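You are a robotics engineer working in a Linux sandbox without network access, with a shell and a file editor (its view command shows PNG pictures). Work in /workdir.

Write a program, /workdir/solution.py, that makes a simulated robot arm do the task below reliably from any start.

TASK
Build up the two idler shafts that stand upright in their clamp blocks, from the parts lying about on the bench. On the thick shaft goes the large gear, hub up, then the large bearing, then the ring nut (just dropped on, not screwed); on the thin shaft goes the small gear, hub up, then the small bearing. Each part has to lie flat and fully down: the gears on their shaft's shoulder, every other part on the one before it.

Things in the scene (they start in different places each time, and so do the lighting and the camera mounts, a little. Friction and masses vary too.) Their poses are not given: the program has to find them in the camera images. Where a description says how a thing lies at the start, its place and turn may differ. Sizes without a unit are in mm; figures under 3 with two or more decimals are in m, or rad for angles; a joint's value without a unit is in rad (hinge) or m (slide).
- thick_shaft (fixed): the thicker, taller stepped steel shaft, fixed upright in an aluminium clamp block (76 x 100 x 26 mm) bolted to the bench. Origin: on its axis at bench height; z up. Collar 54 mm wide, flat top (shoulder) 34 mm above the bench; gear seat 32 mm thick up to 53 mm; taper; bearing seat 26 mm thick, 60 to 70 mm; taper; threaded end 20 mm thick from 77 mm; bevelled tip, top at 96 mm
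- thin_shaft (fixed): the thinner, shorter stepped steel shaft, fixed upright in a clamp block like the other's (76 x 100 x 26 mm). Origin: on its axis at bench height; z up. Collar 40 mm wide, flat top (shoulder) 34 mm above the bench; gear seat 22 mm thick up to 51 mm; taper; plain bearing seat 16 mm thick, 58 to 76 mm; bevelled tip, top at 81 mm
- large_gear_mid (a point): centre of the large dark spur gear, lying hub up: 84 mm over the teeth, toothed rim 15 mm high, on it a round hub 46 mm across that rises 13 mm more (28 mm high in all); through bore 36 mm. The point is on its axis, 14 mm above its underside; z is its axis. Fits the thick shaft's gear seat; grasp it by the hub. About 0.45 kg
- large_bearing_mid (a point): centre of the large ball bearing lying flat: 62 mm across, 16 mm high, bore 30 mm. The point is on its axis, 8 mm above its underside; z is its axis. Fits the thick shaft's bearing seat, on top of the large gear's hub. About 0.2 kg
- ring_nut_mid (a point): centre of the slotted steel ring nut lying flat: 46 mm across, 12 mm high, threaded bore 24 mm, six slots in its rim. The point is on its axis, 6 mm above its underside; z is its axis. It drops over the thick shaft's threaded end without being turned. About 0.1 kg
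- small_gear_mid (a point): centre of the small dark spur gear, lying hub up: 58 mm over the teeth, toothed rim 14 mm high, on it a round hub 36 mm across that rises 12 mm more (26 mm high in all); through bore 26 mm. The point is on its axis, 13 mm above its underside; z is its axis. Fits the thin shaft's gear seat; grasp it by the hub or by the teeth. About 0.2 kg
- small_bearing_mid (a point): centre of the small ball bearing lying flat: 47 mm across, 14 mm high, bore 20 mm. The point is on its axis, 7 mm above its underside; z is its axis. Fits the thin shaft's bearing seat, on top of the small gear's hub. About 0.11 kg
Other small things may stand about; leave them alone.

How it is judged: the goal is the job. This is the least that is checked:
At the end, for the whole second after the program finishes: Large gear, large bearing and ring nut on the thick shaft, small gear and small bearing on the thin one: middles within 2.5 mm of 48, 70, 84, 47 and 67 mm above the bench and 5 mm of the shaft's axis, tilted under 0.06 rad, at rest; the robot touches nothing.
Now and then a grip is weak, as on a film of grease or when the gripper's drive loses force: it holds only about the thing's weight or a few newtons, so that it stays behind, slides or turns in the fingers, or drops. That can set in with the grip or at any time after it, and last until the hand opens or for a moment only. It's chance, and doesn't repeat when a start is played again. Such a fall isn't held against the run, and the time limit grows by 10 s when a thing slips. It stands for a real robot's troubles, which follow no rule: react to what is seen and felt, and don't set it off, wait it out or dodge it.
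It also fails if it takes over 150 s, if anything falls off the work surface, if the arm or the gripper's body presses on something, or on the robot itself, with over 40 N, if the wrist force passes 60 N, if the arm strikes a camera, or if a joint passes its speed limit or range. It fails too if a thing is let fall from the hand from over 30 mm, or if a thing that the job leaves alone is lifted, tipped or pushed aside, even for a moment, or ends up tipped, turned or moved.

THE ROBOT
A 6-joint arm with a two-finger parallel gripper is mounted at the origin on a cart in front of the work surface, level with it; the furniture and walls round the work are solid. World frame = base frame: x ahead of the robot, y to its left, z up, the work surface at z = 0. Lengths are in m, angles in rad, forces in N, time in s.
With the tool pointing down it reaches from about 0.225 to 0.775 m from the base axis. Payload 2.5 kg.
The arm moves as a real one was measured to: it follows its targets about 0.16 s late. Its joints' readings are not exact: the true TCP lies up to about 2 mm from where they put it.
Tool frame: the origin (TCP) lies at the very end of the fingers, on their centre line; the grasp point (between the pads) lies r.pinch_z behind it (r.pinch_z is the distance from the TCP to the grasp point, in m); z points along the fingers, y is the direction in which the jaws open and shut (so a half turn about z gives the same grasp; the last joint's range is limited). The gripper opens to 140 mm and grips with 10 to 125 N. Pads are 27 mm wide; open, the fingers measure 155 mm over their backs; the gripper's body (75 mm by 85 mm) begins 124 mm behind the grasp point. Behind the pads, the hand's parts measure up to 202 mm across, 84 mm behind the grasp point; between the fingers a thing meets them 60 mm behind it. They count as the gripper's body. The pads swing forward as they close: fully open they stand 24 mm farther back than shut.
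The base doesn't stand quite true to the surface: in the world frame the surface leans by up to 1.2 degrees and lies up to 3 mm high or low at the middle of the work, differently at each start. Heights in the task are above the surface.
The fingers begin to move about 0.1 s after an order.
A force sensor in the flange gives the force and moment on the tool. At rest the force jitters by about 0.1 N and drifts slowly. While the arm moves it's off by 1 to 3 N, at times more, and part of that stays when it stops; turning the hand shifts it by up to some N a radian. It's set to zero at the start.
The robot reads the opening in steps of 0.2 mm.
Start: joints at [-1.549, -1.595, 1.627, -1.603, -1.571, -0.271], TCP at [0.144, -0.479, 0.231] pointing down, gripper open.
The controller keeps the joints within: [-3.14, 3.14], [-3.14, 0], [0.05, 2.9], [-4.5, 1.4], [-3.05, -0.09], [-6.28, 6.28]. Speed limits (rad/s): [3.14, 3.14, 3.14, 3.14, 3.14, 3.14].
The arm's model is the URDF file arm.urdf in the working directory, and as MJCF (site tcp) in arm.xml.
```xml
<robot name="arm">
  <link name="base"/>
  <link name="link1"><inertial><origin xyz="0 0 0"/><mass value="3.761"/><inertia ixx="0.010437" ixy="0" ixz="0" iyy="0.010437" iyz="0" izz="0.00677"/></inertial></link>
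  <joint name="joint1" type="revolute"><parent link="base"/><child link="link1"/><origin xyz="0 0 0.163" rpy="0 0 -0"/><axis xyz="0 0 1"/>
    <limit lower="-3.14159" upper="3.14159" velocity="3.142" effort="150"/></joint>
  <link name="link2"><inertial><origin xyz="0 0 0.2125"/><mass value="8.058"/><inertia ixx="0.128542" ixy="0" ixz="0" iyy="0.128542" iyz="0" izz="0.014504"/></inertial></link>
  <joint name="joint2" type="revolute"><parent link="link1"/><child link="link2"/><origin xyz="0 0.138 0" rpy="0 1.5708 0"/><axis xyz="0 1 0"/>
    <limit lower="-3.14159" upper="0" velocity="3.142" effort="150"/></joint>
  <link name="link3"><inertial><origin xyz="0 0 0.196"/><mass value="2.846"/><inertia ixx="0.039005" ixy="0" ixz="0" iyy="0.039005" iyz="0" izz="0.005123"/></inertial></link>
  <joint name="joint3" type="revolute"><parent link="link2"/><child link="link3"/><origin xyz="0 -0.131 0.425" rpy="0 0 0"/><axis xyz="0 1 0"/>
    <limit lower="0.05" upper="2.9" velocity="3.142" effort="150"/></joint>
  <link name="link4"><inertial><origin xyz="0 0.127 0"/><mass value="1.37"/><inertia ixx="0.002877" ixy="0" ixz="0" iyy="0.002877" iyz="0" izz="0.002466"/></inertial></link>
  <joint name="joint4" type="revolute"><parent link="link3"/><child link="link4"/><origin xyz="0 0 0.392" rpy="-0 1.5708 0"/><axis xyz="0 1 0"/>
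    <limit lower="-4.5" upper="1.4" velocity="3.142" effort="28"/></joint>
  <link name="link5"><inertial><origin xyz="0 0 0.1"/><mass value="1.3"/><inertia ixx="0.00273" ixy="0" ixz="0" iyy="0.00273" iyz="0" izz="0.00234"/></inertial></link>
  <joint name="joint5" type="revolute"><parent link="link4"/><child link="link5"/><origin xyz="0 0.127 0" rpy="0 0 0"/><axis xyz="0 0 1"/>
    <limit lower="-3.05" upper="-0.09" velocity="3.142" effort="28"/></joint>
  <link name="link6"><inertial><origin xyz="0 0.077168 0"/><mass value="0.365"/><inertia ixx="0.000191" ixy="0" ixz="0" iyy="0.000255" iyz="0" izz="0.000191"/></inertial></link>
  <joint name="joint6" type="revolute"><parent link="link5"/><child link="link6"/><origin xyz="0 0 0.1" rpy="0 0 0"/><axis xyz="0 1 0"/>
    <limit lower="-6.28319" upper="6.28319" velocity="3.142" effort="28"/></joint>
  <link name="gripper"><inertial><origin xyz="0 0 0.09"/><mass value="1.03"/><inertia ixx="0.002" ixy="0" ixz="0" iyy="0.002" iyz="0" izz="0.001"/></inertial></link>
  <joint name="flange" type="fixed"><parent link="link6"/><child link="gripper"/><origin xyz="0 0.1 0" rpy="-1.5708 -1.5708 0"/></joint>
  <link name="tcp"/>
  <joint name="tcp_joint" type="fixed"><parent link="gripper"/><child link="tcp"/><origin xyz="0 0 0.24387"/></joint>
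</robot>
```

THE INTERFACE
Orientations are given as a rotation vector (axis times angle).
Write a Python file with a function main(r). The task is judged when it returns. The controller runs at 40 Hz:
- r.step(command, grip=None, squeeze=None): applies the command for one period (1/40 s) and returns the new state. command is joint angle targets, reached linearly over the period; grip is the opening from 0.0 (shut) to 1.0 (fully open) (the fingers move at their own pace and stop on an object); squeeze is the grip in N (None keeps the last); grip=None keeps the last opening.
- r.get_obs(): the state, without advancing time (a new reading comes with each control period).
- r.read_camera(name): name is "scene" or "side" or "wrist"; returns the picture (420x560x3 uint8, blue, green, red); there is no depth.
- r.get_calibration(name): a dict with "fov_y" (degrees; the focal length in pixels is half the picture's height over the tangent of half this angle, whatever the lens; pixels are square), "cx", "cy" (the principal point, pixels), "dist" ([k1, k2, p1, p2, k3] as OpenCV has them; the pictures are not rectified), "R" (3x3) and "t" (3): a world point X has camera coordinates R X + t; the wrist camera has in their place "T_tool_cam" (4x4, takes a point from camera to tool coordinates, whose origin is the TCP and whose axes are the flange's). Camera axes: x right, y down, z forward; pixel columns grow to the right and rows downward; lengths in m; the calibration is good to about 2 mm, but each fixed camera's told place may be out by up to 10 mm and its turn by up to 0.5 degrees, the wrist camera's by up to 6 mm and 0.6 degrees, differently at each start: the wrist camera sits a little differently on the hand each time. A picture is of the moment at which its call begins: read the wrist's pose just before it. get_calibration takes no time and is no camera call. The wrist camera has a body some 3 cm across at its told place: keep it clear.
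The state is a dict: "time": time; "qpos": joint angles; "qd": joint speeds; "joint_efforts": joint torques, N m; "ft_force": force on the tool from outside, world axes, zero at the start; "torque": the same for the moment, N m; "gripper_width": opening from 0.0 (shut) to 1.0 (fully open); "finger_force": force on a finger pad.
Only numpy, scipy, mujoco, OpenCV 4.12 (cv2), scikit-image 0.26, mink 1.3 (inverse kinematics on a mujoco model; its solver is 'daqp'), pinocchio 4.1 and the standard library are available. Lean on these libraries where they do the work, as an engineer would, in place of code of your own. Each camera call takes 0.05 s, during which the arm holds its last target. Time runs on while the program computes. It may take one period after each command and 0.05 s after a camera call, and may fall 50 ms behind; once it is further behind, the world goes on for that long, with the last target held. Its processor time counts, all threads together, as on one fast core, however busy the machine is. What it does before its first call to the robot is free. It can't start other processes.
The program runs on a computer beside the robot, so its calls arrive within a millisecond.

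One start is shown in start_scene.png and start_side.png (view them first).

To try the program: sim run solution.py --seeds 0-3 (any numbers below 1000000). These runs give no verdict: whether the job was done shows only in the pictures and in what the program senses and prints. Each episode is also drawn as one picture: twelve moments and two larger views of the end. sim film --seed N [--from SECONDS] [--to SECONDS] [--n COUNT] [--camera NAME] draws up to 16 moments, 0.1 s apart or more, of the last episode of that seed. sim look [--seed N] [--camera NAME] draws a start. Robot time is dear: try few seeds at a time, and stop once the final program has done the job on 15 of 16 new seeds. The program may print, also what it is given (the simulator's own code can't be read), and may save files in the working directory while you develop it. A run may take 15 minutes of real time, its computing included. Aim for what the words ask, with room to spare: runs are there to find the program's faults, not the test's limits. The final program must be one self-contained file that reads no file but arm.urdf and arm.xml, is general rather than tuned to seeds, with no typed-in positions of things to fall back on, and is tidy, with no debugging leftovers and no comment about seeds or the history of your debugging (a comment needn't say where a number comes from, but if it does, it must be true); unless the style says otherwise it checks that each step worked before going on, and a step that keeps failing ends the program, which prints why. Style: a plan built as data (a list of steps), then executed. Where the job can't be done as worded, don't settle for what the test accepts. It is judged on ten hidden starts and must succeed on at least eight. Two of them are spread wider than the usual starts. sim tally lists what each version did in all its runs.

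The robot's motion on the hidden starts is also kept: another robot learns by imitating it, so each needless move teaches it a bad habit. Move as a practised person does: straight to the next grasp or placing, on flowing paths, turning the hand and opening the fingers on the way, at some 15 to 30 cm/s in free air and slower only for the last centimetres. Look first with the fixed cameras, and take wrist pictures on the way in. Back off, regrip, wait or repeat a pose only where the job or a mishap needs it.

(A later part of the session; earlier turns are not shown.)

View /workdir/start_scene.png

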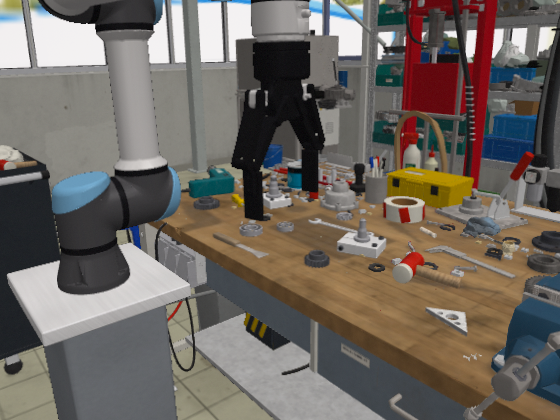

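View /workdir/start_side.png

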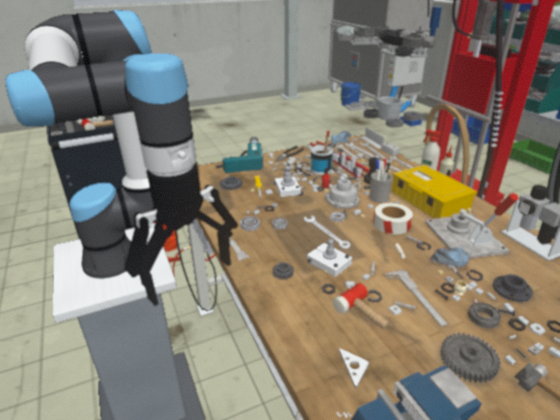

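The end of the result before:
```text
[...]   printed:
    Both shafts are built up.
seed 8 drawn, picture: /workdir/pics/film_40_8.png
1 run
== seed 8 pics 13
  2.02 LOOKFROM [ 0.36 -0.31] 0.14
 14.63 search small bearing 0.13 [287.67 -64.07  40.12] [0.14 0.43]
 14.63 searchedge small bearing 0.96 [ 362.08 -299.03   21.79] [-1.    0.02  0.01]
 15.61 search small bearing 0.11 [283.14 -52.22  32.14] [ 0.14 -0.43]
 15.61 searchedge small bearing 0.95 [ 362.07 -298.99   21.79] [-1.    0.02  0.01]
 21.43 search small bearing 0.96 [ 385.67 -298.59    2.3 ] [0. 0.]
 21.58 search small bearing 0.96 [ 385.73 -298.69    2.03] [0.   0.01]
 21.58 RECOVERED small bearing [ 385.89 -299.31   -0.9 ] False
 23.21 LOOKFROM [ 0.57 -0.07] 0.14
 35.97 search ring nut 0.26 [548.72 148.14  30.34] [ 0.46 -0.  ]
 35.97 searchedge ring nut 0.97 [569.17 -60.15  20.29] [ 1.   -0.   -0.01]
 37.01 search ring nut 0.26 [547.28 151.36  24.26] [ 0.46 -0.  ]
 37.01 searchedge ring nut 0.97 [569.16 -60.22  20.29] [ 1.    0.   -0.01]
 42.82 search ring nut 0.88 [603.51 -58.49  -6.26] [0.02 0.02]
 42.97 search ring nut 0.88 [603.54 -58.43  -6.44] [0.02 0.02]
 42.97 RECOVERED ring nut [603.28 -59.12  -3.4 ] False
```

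```bash
cd /workdir && md5sum solution.py && sim run solution.py --seeds 100-103
```

```text
2049c37c4cfbee480ec4a6fa36109296  solution.py
seed 100: ran (29.72 s, 0.45 s of it while the program computed)
  peaks (forces smoothed over 0.04 s; joint_speed as a share of its limit): {'wrist_N': 16.68, 'joint_speed': 0.33}
  printed:
    Both shafts are built up.
seed 101: ran (33.9 s, 0.47 s of it while the program computed)
  peaks (forces smoothed over 0.04 s; joint_speed as a share of its limit): {'wrist_N': 11.81, 'joint_speed': 0.3}
  printed:
    Both shafts are built up.
seed 102: ran (32.56 s, 0.48 s of it while the program computed)
  peaks (forces smoothed over 0.04 s; joint_speed as a share of its limit): {'wrist_N': 9.2, 'joint_speed': 0.42}
  printed:
    10.2 s, place large gear: it slipped out of the fingers
    Both shafts are built up.
seed 103: ran (33.99 s, 0.47 s of it while the program computed)
  peaks (forces smoothed over 0.04 s; joint_speed as a share of its limit): {'wrist_N': 19.13, 'joint_speed': 0.33}
  printed:
    3.8 s, place small gear: it slipped out of the fingers
    Both shafts are built up.
seed 100 drawn, picture: /workdir/pics/film_44_100.png
seed 101 drawn, picture: /workdir/pics/film_44_101.png
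seed 102 drawn, picture: /workdir/pics/film_44_102.png
seed 103 drawn, picture: /workdir/pics/film_44_103.png
4 run
```

View /workdir/pics/film_44_102.png

```bash
cd /workdir && sim film --seed 102 --from 32.4 --to 33.5 --n 1 --camera wrist; sim film --seed 102 --from 32.4 --to 33.5 --n 1 --camera side; python3 -c "
import cv2,glob
for f in sorted(glob.glob('pics/part_*_102.png')): print(f,cv2.imread(f).shape)"
```

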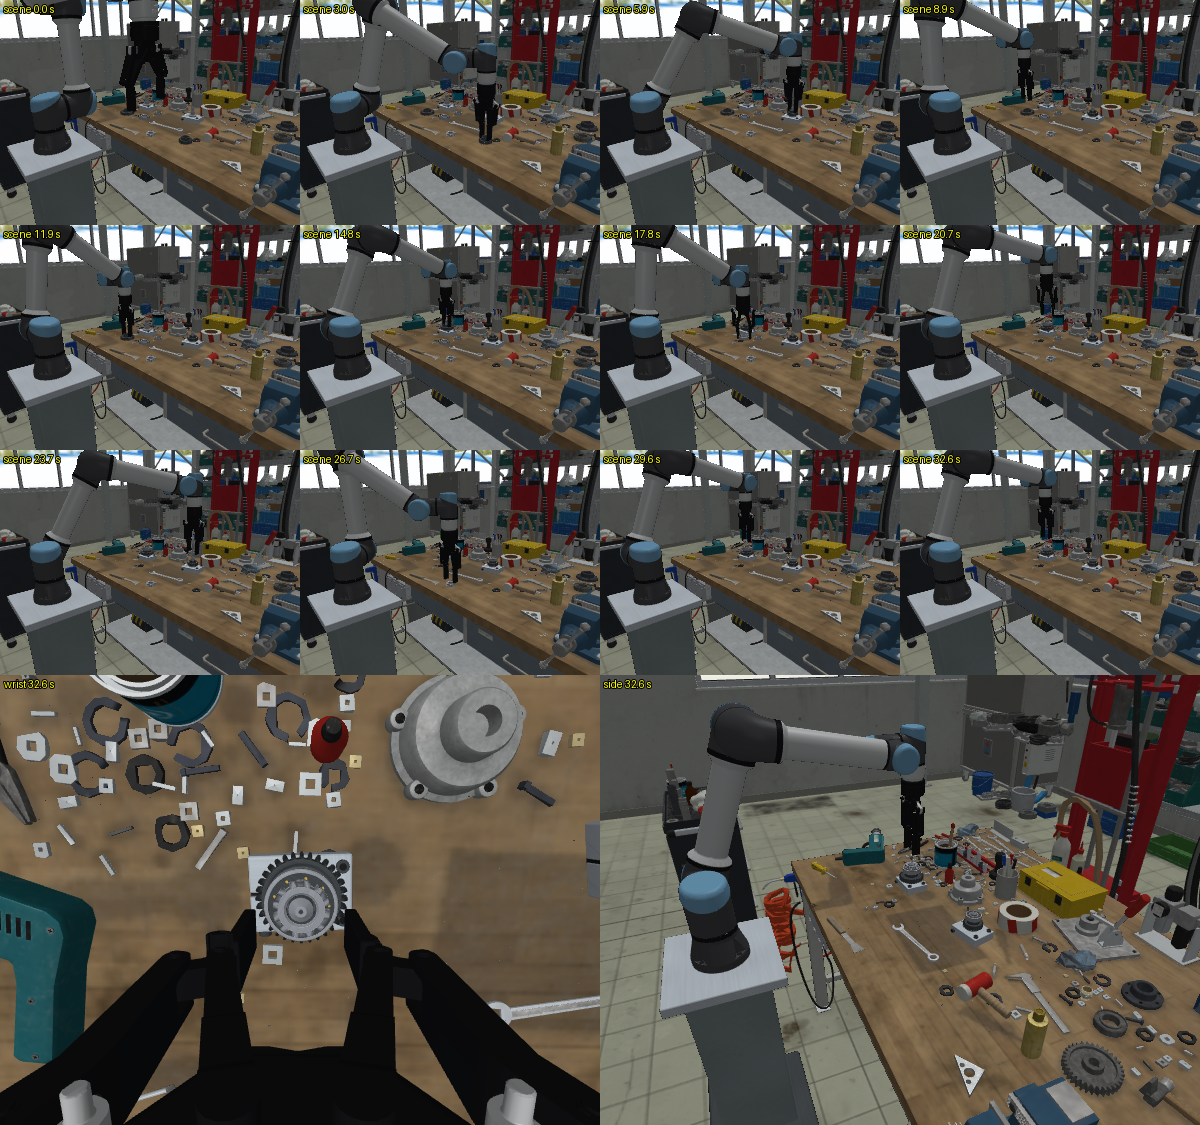

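```text
picture: /workdir/pics/part_6_102.png
picture: /workdir/pics/part_7_102.png
pics/part_6_102.png (450, 1200, 3)
pics/part_7_102.png (450, 1200, 3)
```

```bash
cd /workdir && sim run solution.py --seeds 104-109 | grep -v drawn
```

```text
seed 104: ran (36.23 s, 0.45 s of it while the program computed)
  peaks (forces smoothed over 0.04 s; joint_speed as a share of its limit): {'wrist_N': 16.07, 'joint_speed': 0.3}
  printed:
    5.2 s, place small gear: it slipped out of the fingers
    Both shafts are built up.
seed 105: ran (32.89 s, 0.47 s of it while the program computed)
  peaks (forces smoothed over 0.04 s; joint_speed as a share of its limit): {'wrist_N': 12.01, 'joint_speed': 0.37}
  printed:
    Both shafts are built up.
seed 106: ran (31.43 s, 0.43 s of it while the program computed)
  peaks (forces smoothed over 0.04 s; joint_speed as a share of its limit): {'wrist_N': 17.66, 'joint_speed': 0.55}
  printed:
    Both shafts are built up.
seed 107: ran (29.97 s, 0.42 s of it while the program computed)
  peaks (forces smoothed over 0.04 s; joint_speed as a share of its limit): {'wrist_N': 15.8, 'joint_speed': 0.27}
  printed:
    Both shafts are built up.
seed 108: ran (29.8 s, 0.45 s of it while the program computed)
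  peaks (forces smoothed over 0.04 s; joint_speed as a share of its limit): {'wrist_N': 14.23, 'joint_speed': 0.36}
  printed:
    Both shafts are built up.
seed 109: ran (30.47 s, 0.54 s of it while the program computed)
  peaks (forces smoothed over 0.04 s; joint_speed as a share of its limit): {'wrist_N': 11.31, 'joint_speed': 0.48}
  printed:
    Both shafts are built up.
6 run
```

```bash
cd /workdir && sim run solution.py --seeds 110-115 | grep -v drawn; sim tally | tail -4
```

```text
seed 110: ran (36.19 s, 1.19 s of it while the program computed)
  peaks (forces smoothed over 0.04 s; joint_speed as a share of its limit): {'wrist_N': 16.55, 'joint_speed': 0.3}
  printed:
    9.8 s, place small bearing: it slipped out of the fingers
    Both shafts are built up.
seed 111: ran (33.05 s, 0.5 s of it while the program computed)
  peaks (forces smoothed over 0.04 s; joint_speed as a share of its limit): {'wrist_N': 13.88, 'joint_speed': 0.31}
  printed:
    3.3 s, place large gear: it slipped out of the fingers
    Both shafts are built up.
seed 112: ran (34.21 s, 0.51 s of it while the program computed)
  peaks (forces smoothed over 0.04 s; joint_speed as a share of its limit): {'wrist_N': 13.78, 'joint_speed': 0.56}
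  printed:
    Both shafts are built up.
seed 113: ran (32.12 s, 0.42 s of it while the program computed)
  peaks (forces smoothed over 0.04 s; joint_speed as a share of its limit): {'wrist_N': 10.59, 'joint_speed': 0.36}
  printed:
    Both shafts are built up.
seed 114: ran (34.28 s, 0.45 s of it while the program computed)
  peaks (forces smoothed over 0.04 s; joint_speed as a share of its limit): {'wrist_N': 12.22, 'joint_speed': 0.31}
  printed:
    Both shafts are built up.
seed 115: ran (32.02 s, 0.47 s of it while the program computed)
  peaks (forces smoothed over 0.04 s; joint_speed as a share of its limit): {'wrist_N': 11.45, 'joint_speed': 0.32}
  printed:
    Both shafts are built up.
6 run
version 12, trial.py: 1 runs, on seeds 13; peak wrist force 19 N, highest fall 0 mm, largest shift of a thing to be left alone 0 mm
version 13, trial.py: 6 runs, on seeds 14-19; peak wrist force 18 N, highest fall 0 mm, largest shift of a thing to be left alone 0 mm
version 14, trial.py: 1 runs, on seeds 8; peak wrist force 14 N, highest fall 3 mm, largest shift of a thing to be left alone 0 mm
version 15, solution.py as it stands: 16 runs, on seeds 100-115; peak wrist force 19 N, highest fall 0 mm, largest shift of a thing to be left alone 0 mm
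```

```bash
cd /workdir && python3 - <<'EOF'
import cv2,glob,numpy as np
W=[];S=[]
for s in range(100,116):
    f=sorted(glob.glob(f'pics/film_*_{s}.png'))[-1]; im=cv2.imread(f)
    w=cv2.resize(im[675+150:675+300,225:375],None,fx=2.5,fy=2.5,interpolation=cv2.INTER_CUBIC)
    d=cv2.resize(im[675+165:675+345,600+235:600+445],None,fx=3.6,fy=3.6,interpolation=cv2.INTER_CUBIC)
    for a in (w,d): cv2.putText(a,str(s),(5,25),0,.9,(0,255,255),2)
    W.append(w);S.append(d)
g=lambda L,n:np.vstack([np.hstack(L[i:i+n]) for i in range(0,len(L),n)])
cv2.imwrite('/tmp/w.png',g(W,4))
for k in range(4): cv2.imwrite(f'/tmp/s{k}.png',g(S[4*k:4*k+4],2))
EOF
```

View /tmp/w.png

View /tmp/s0.png

View /tmp/s1.png

View /tmp/s2.png

View /tmp/s3.png

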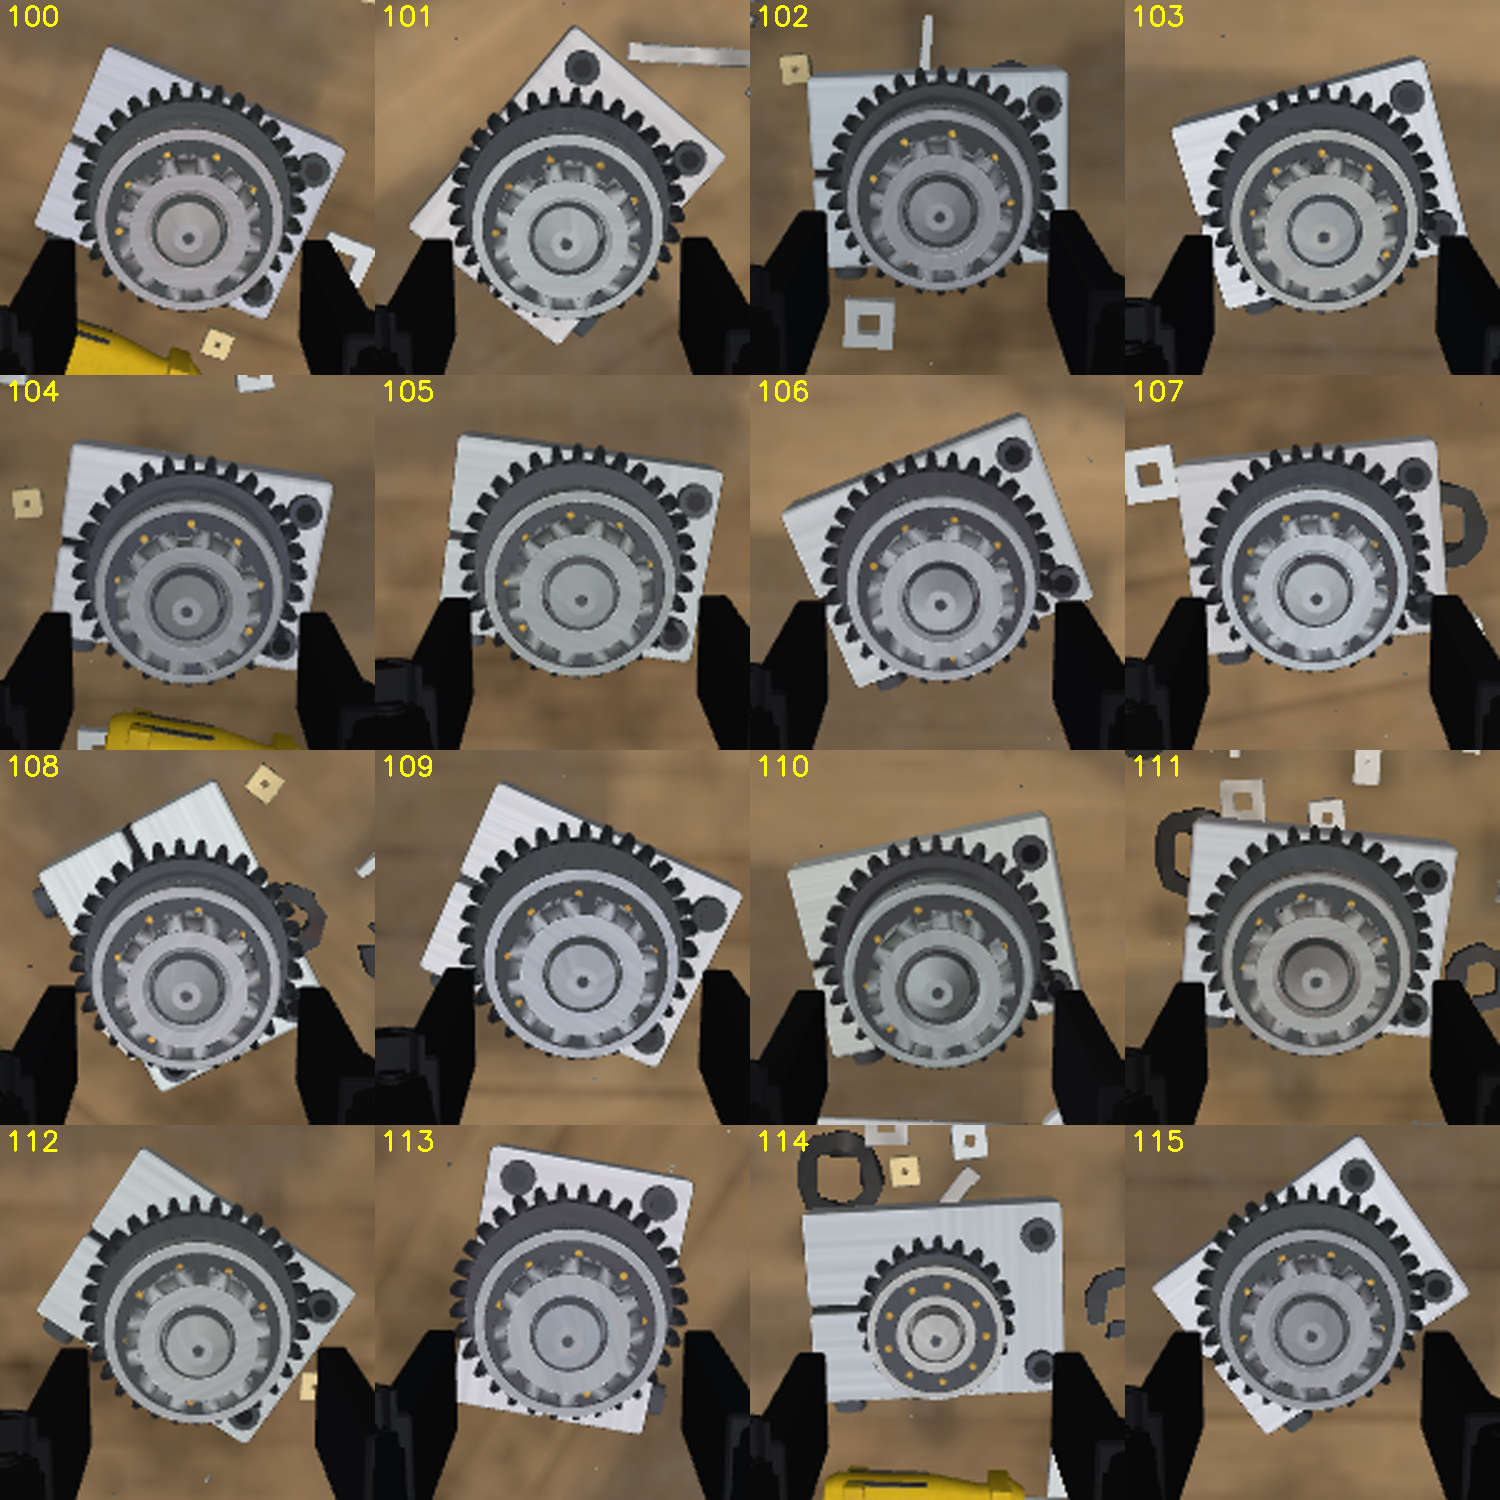

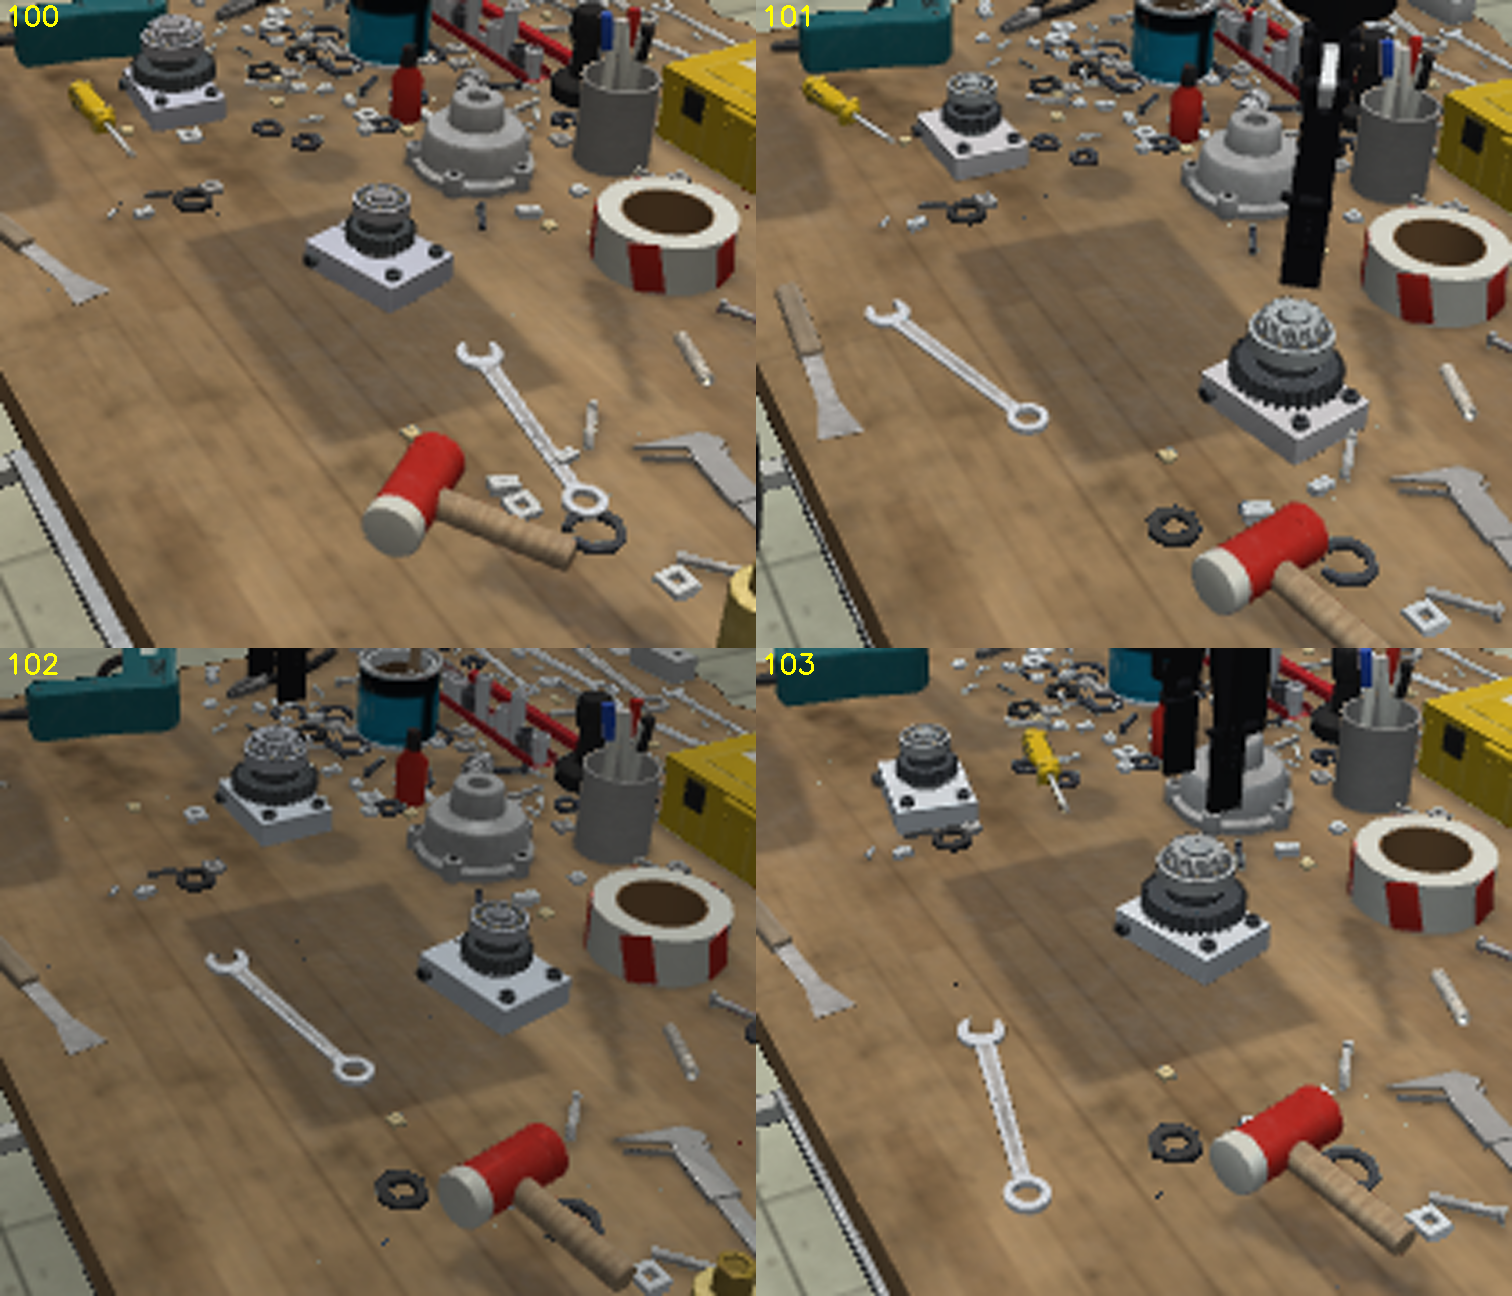

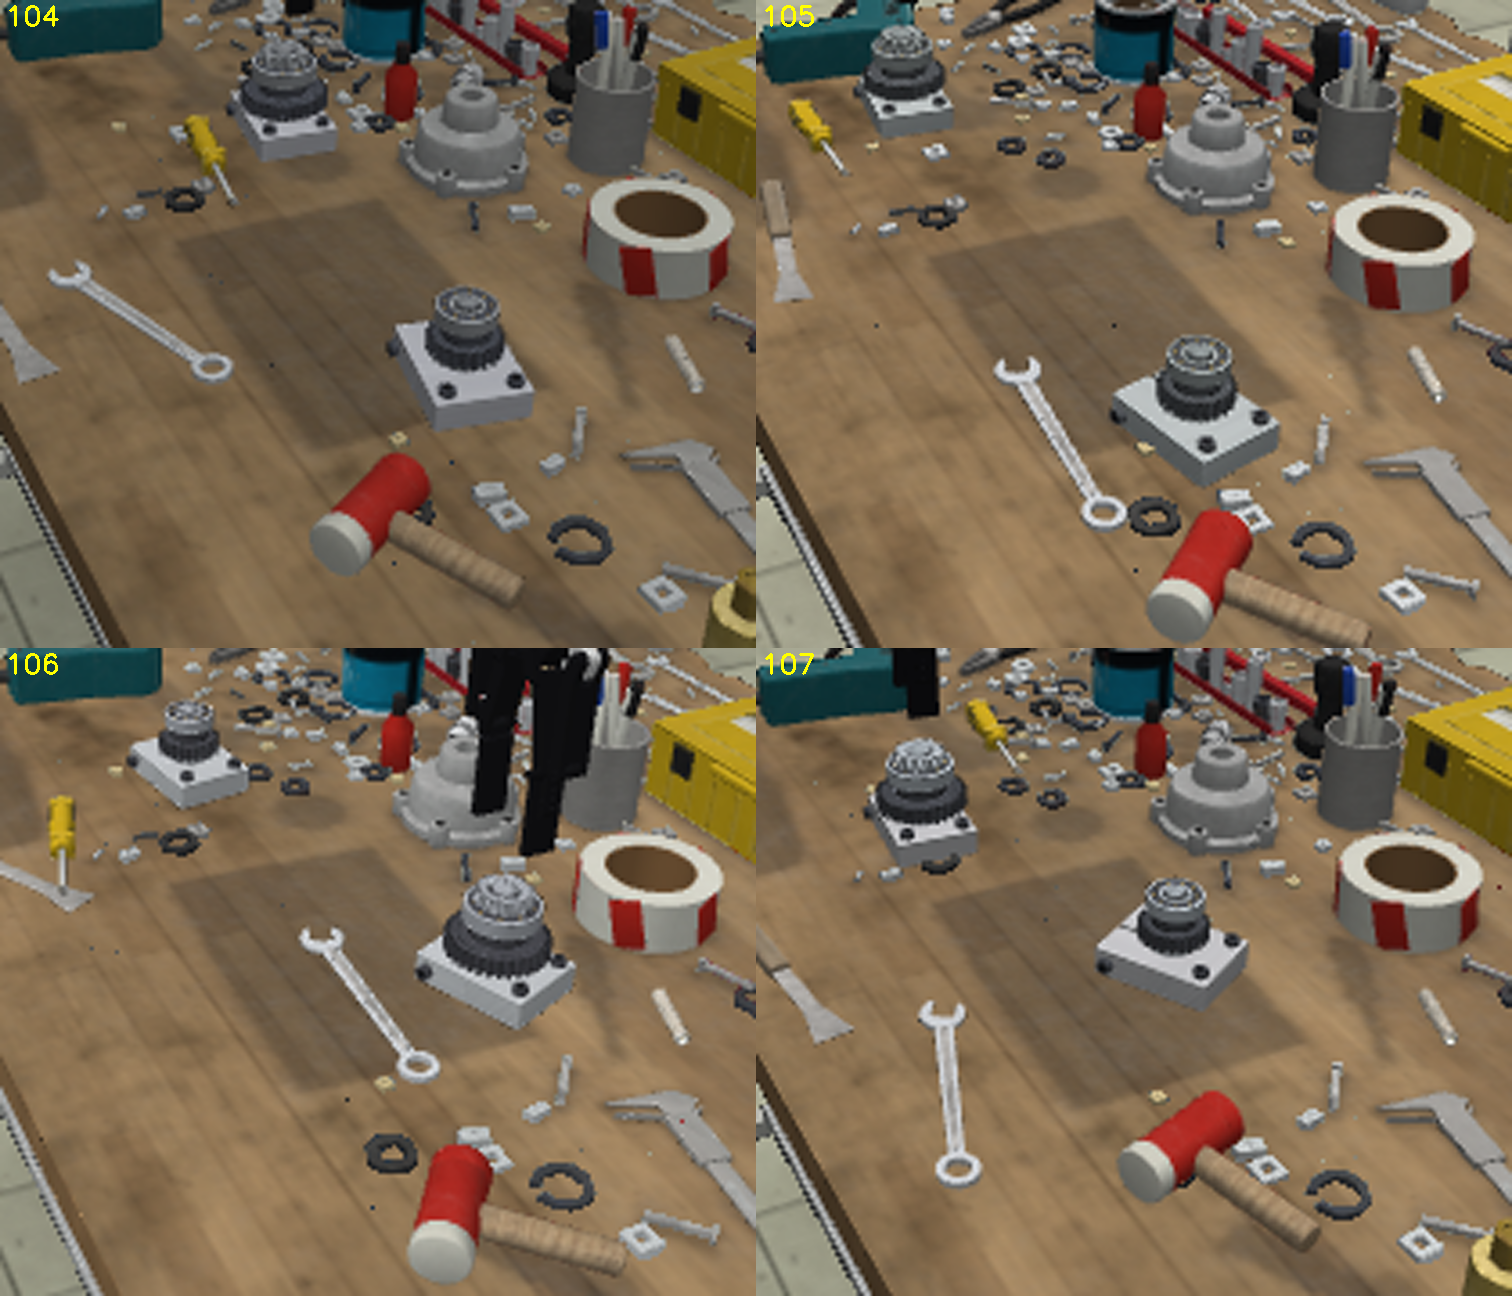

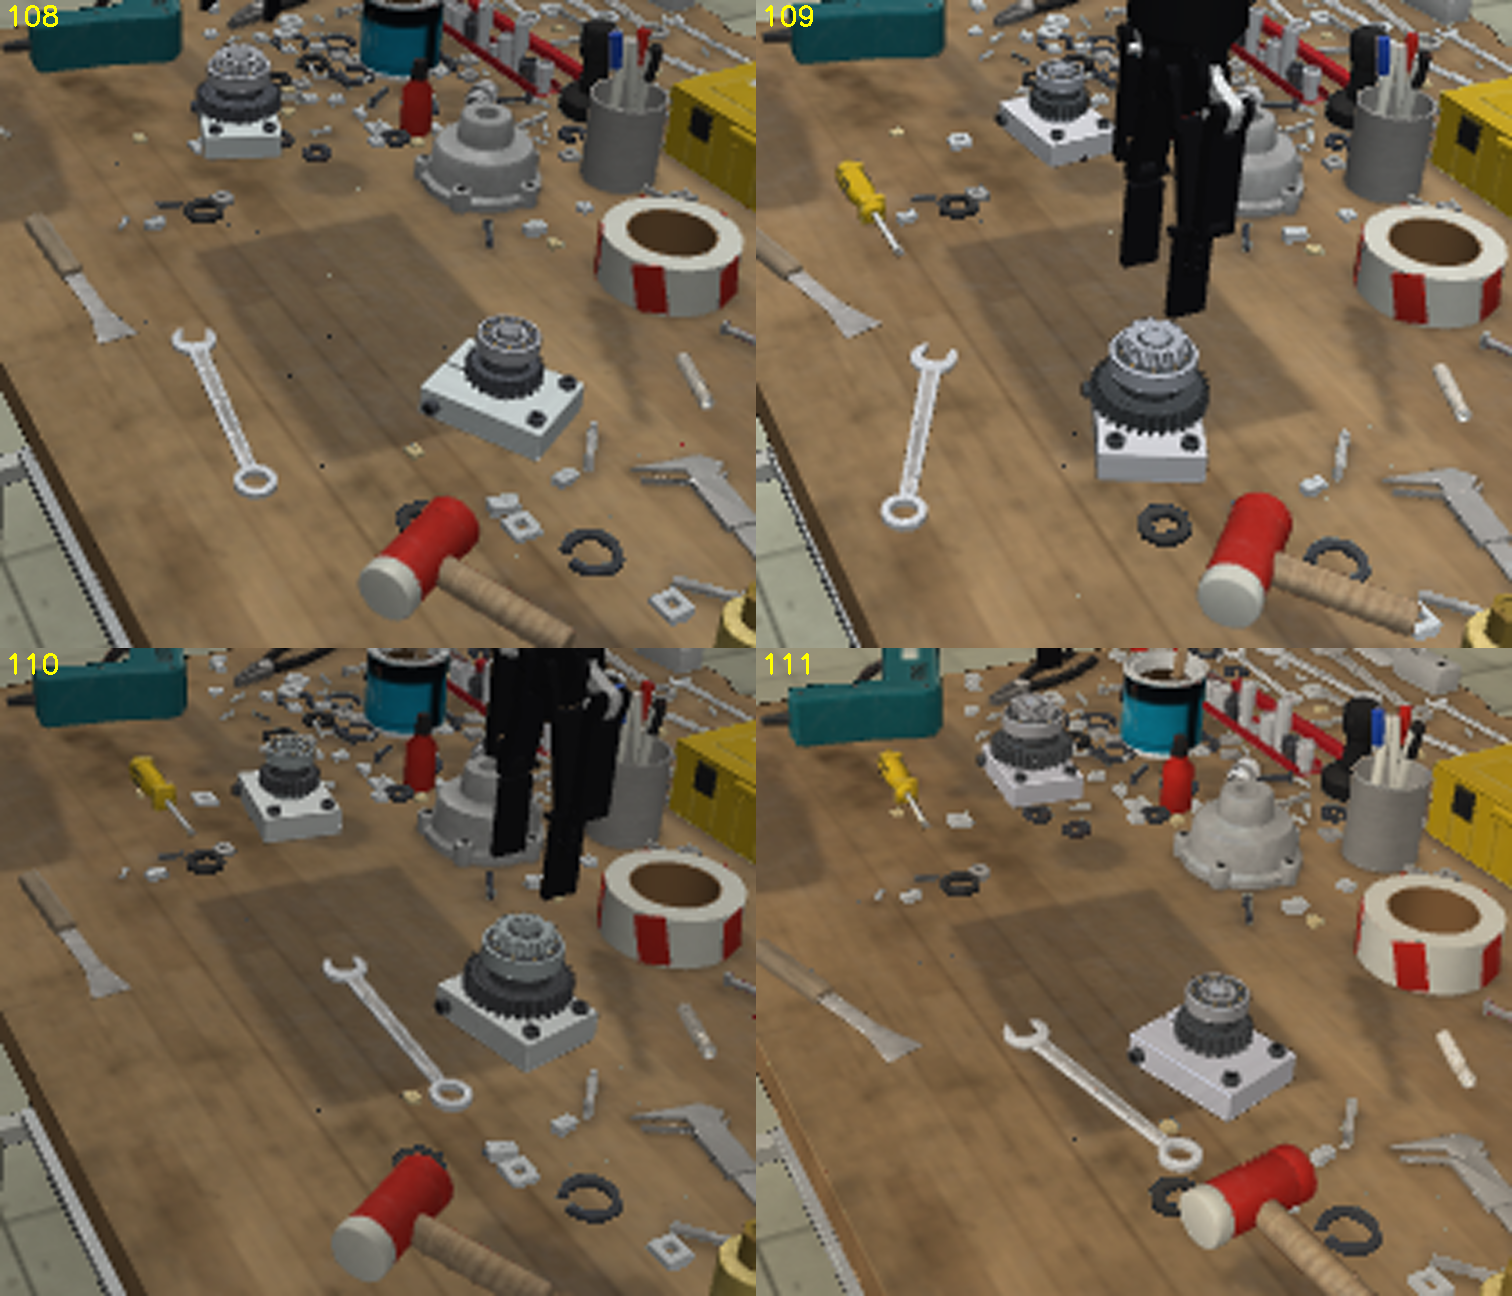

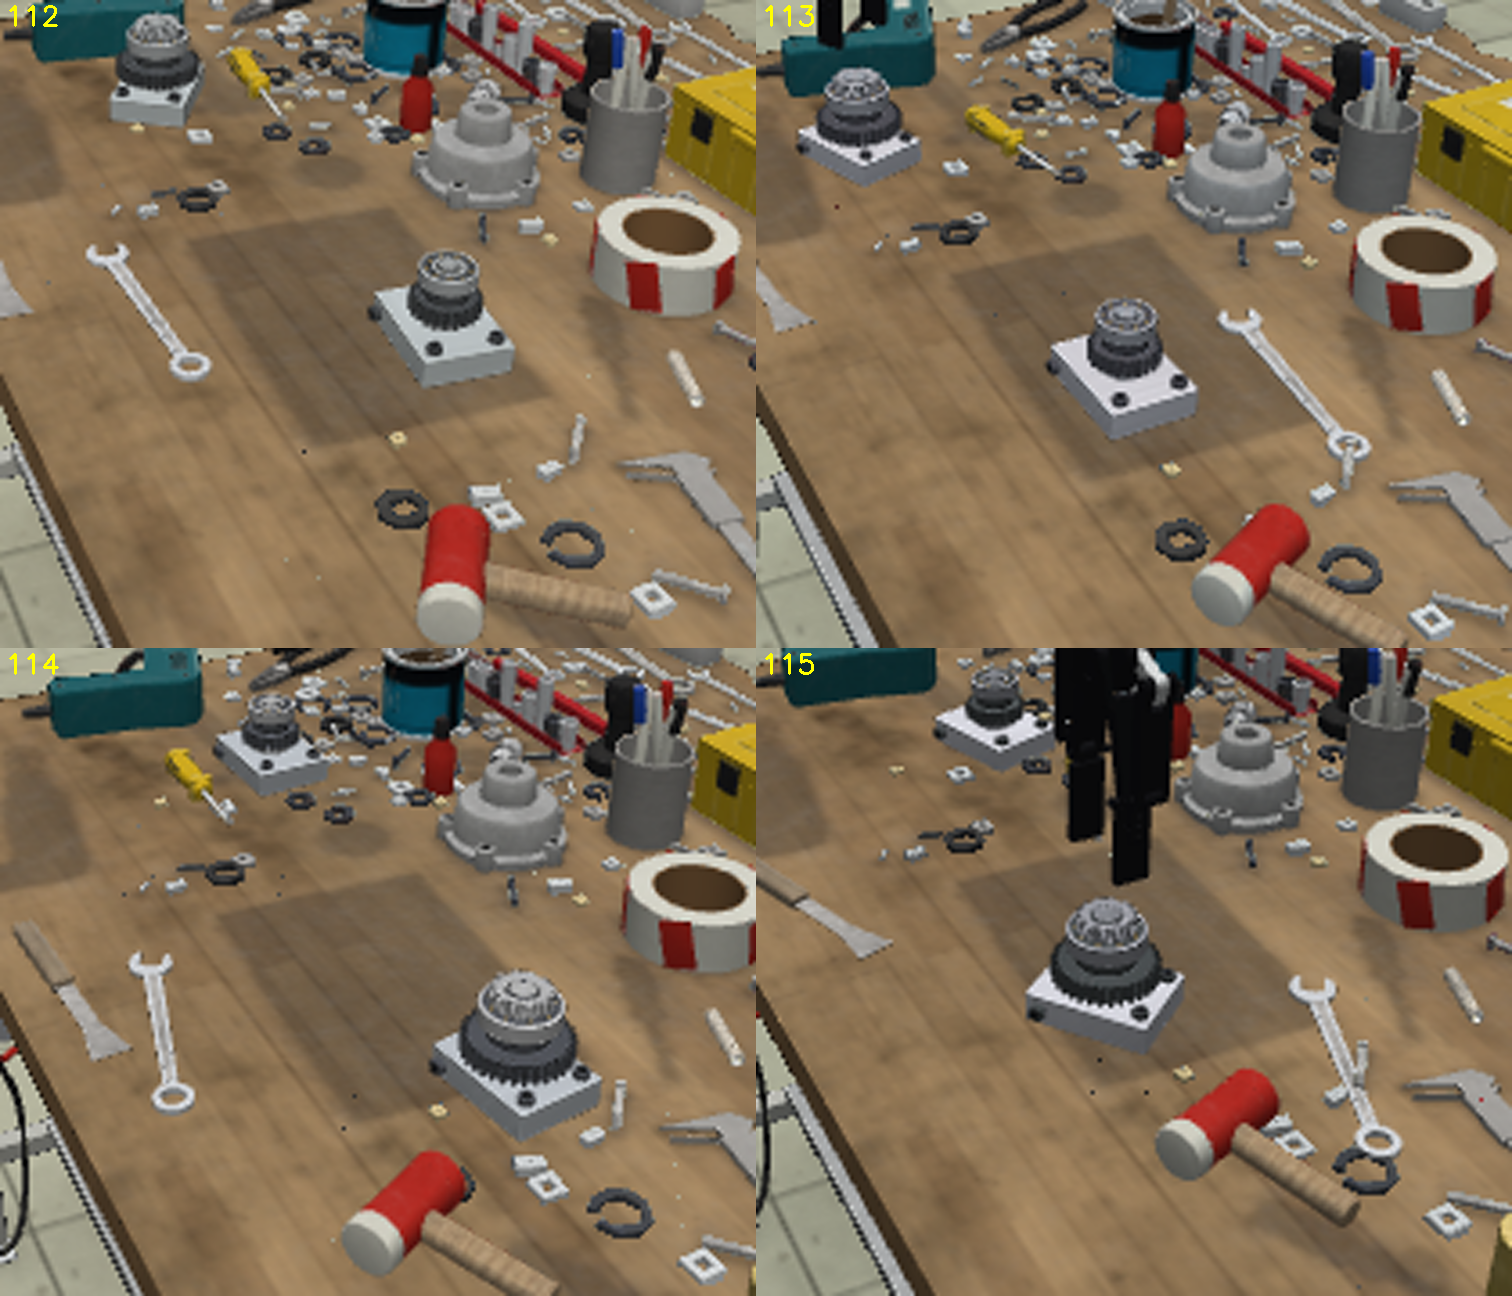

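```bash
cd /workdir && md5sum solution.py; grep -niE "seed|debug|todo|pickle|imwrite|open\(" solution.py; grep -n "print(" solution.py; sim tally | tail -1
```

```text
2049c37c4cfbee480ec4a6fa36109296  solution.py
1576:            print(f"{job.arm.state['time']:.1f} s, {action} {part.name}: {mishap}")
1594:        print("Both shafts are built up.")
1596:        print(f"Stopped: {failure}.")
version 15, solution.py as it stands: 16 runs, on seeds 100-115; peak wrist force 19 N, highest fall 0 mm, largest shift of a thing to be left alone 0 mm
```

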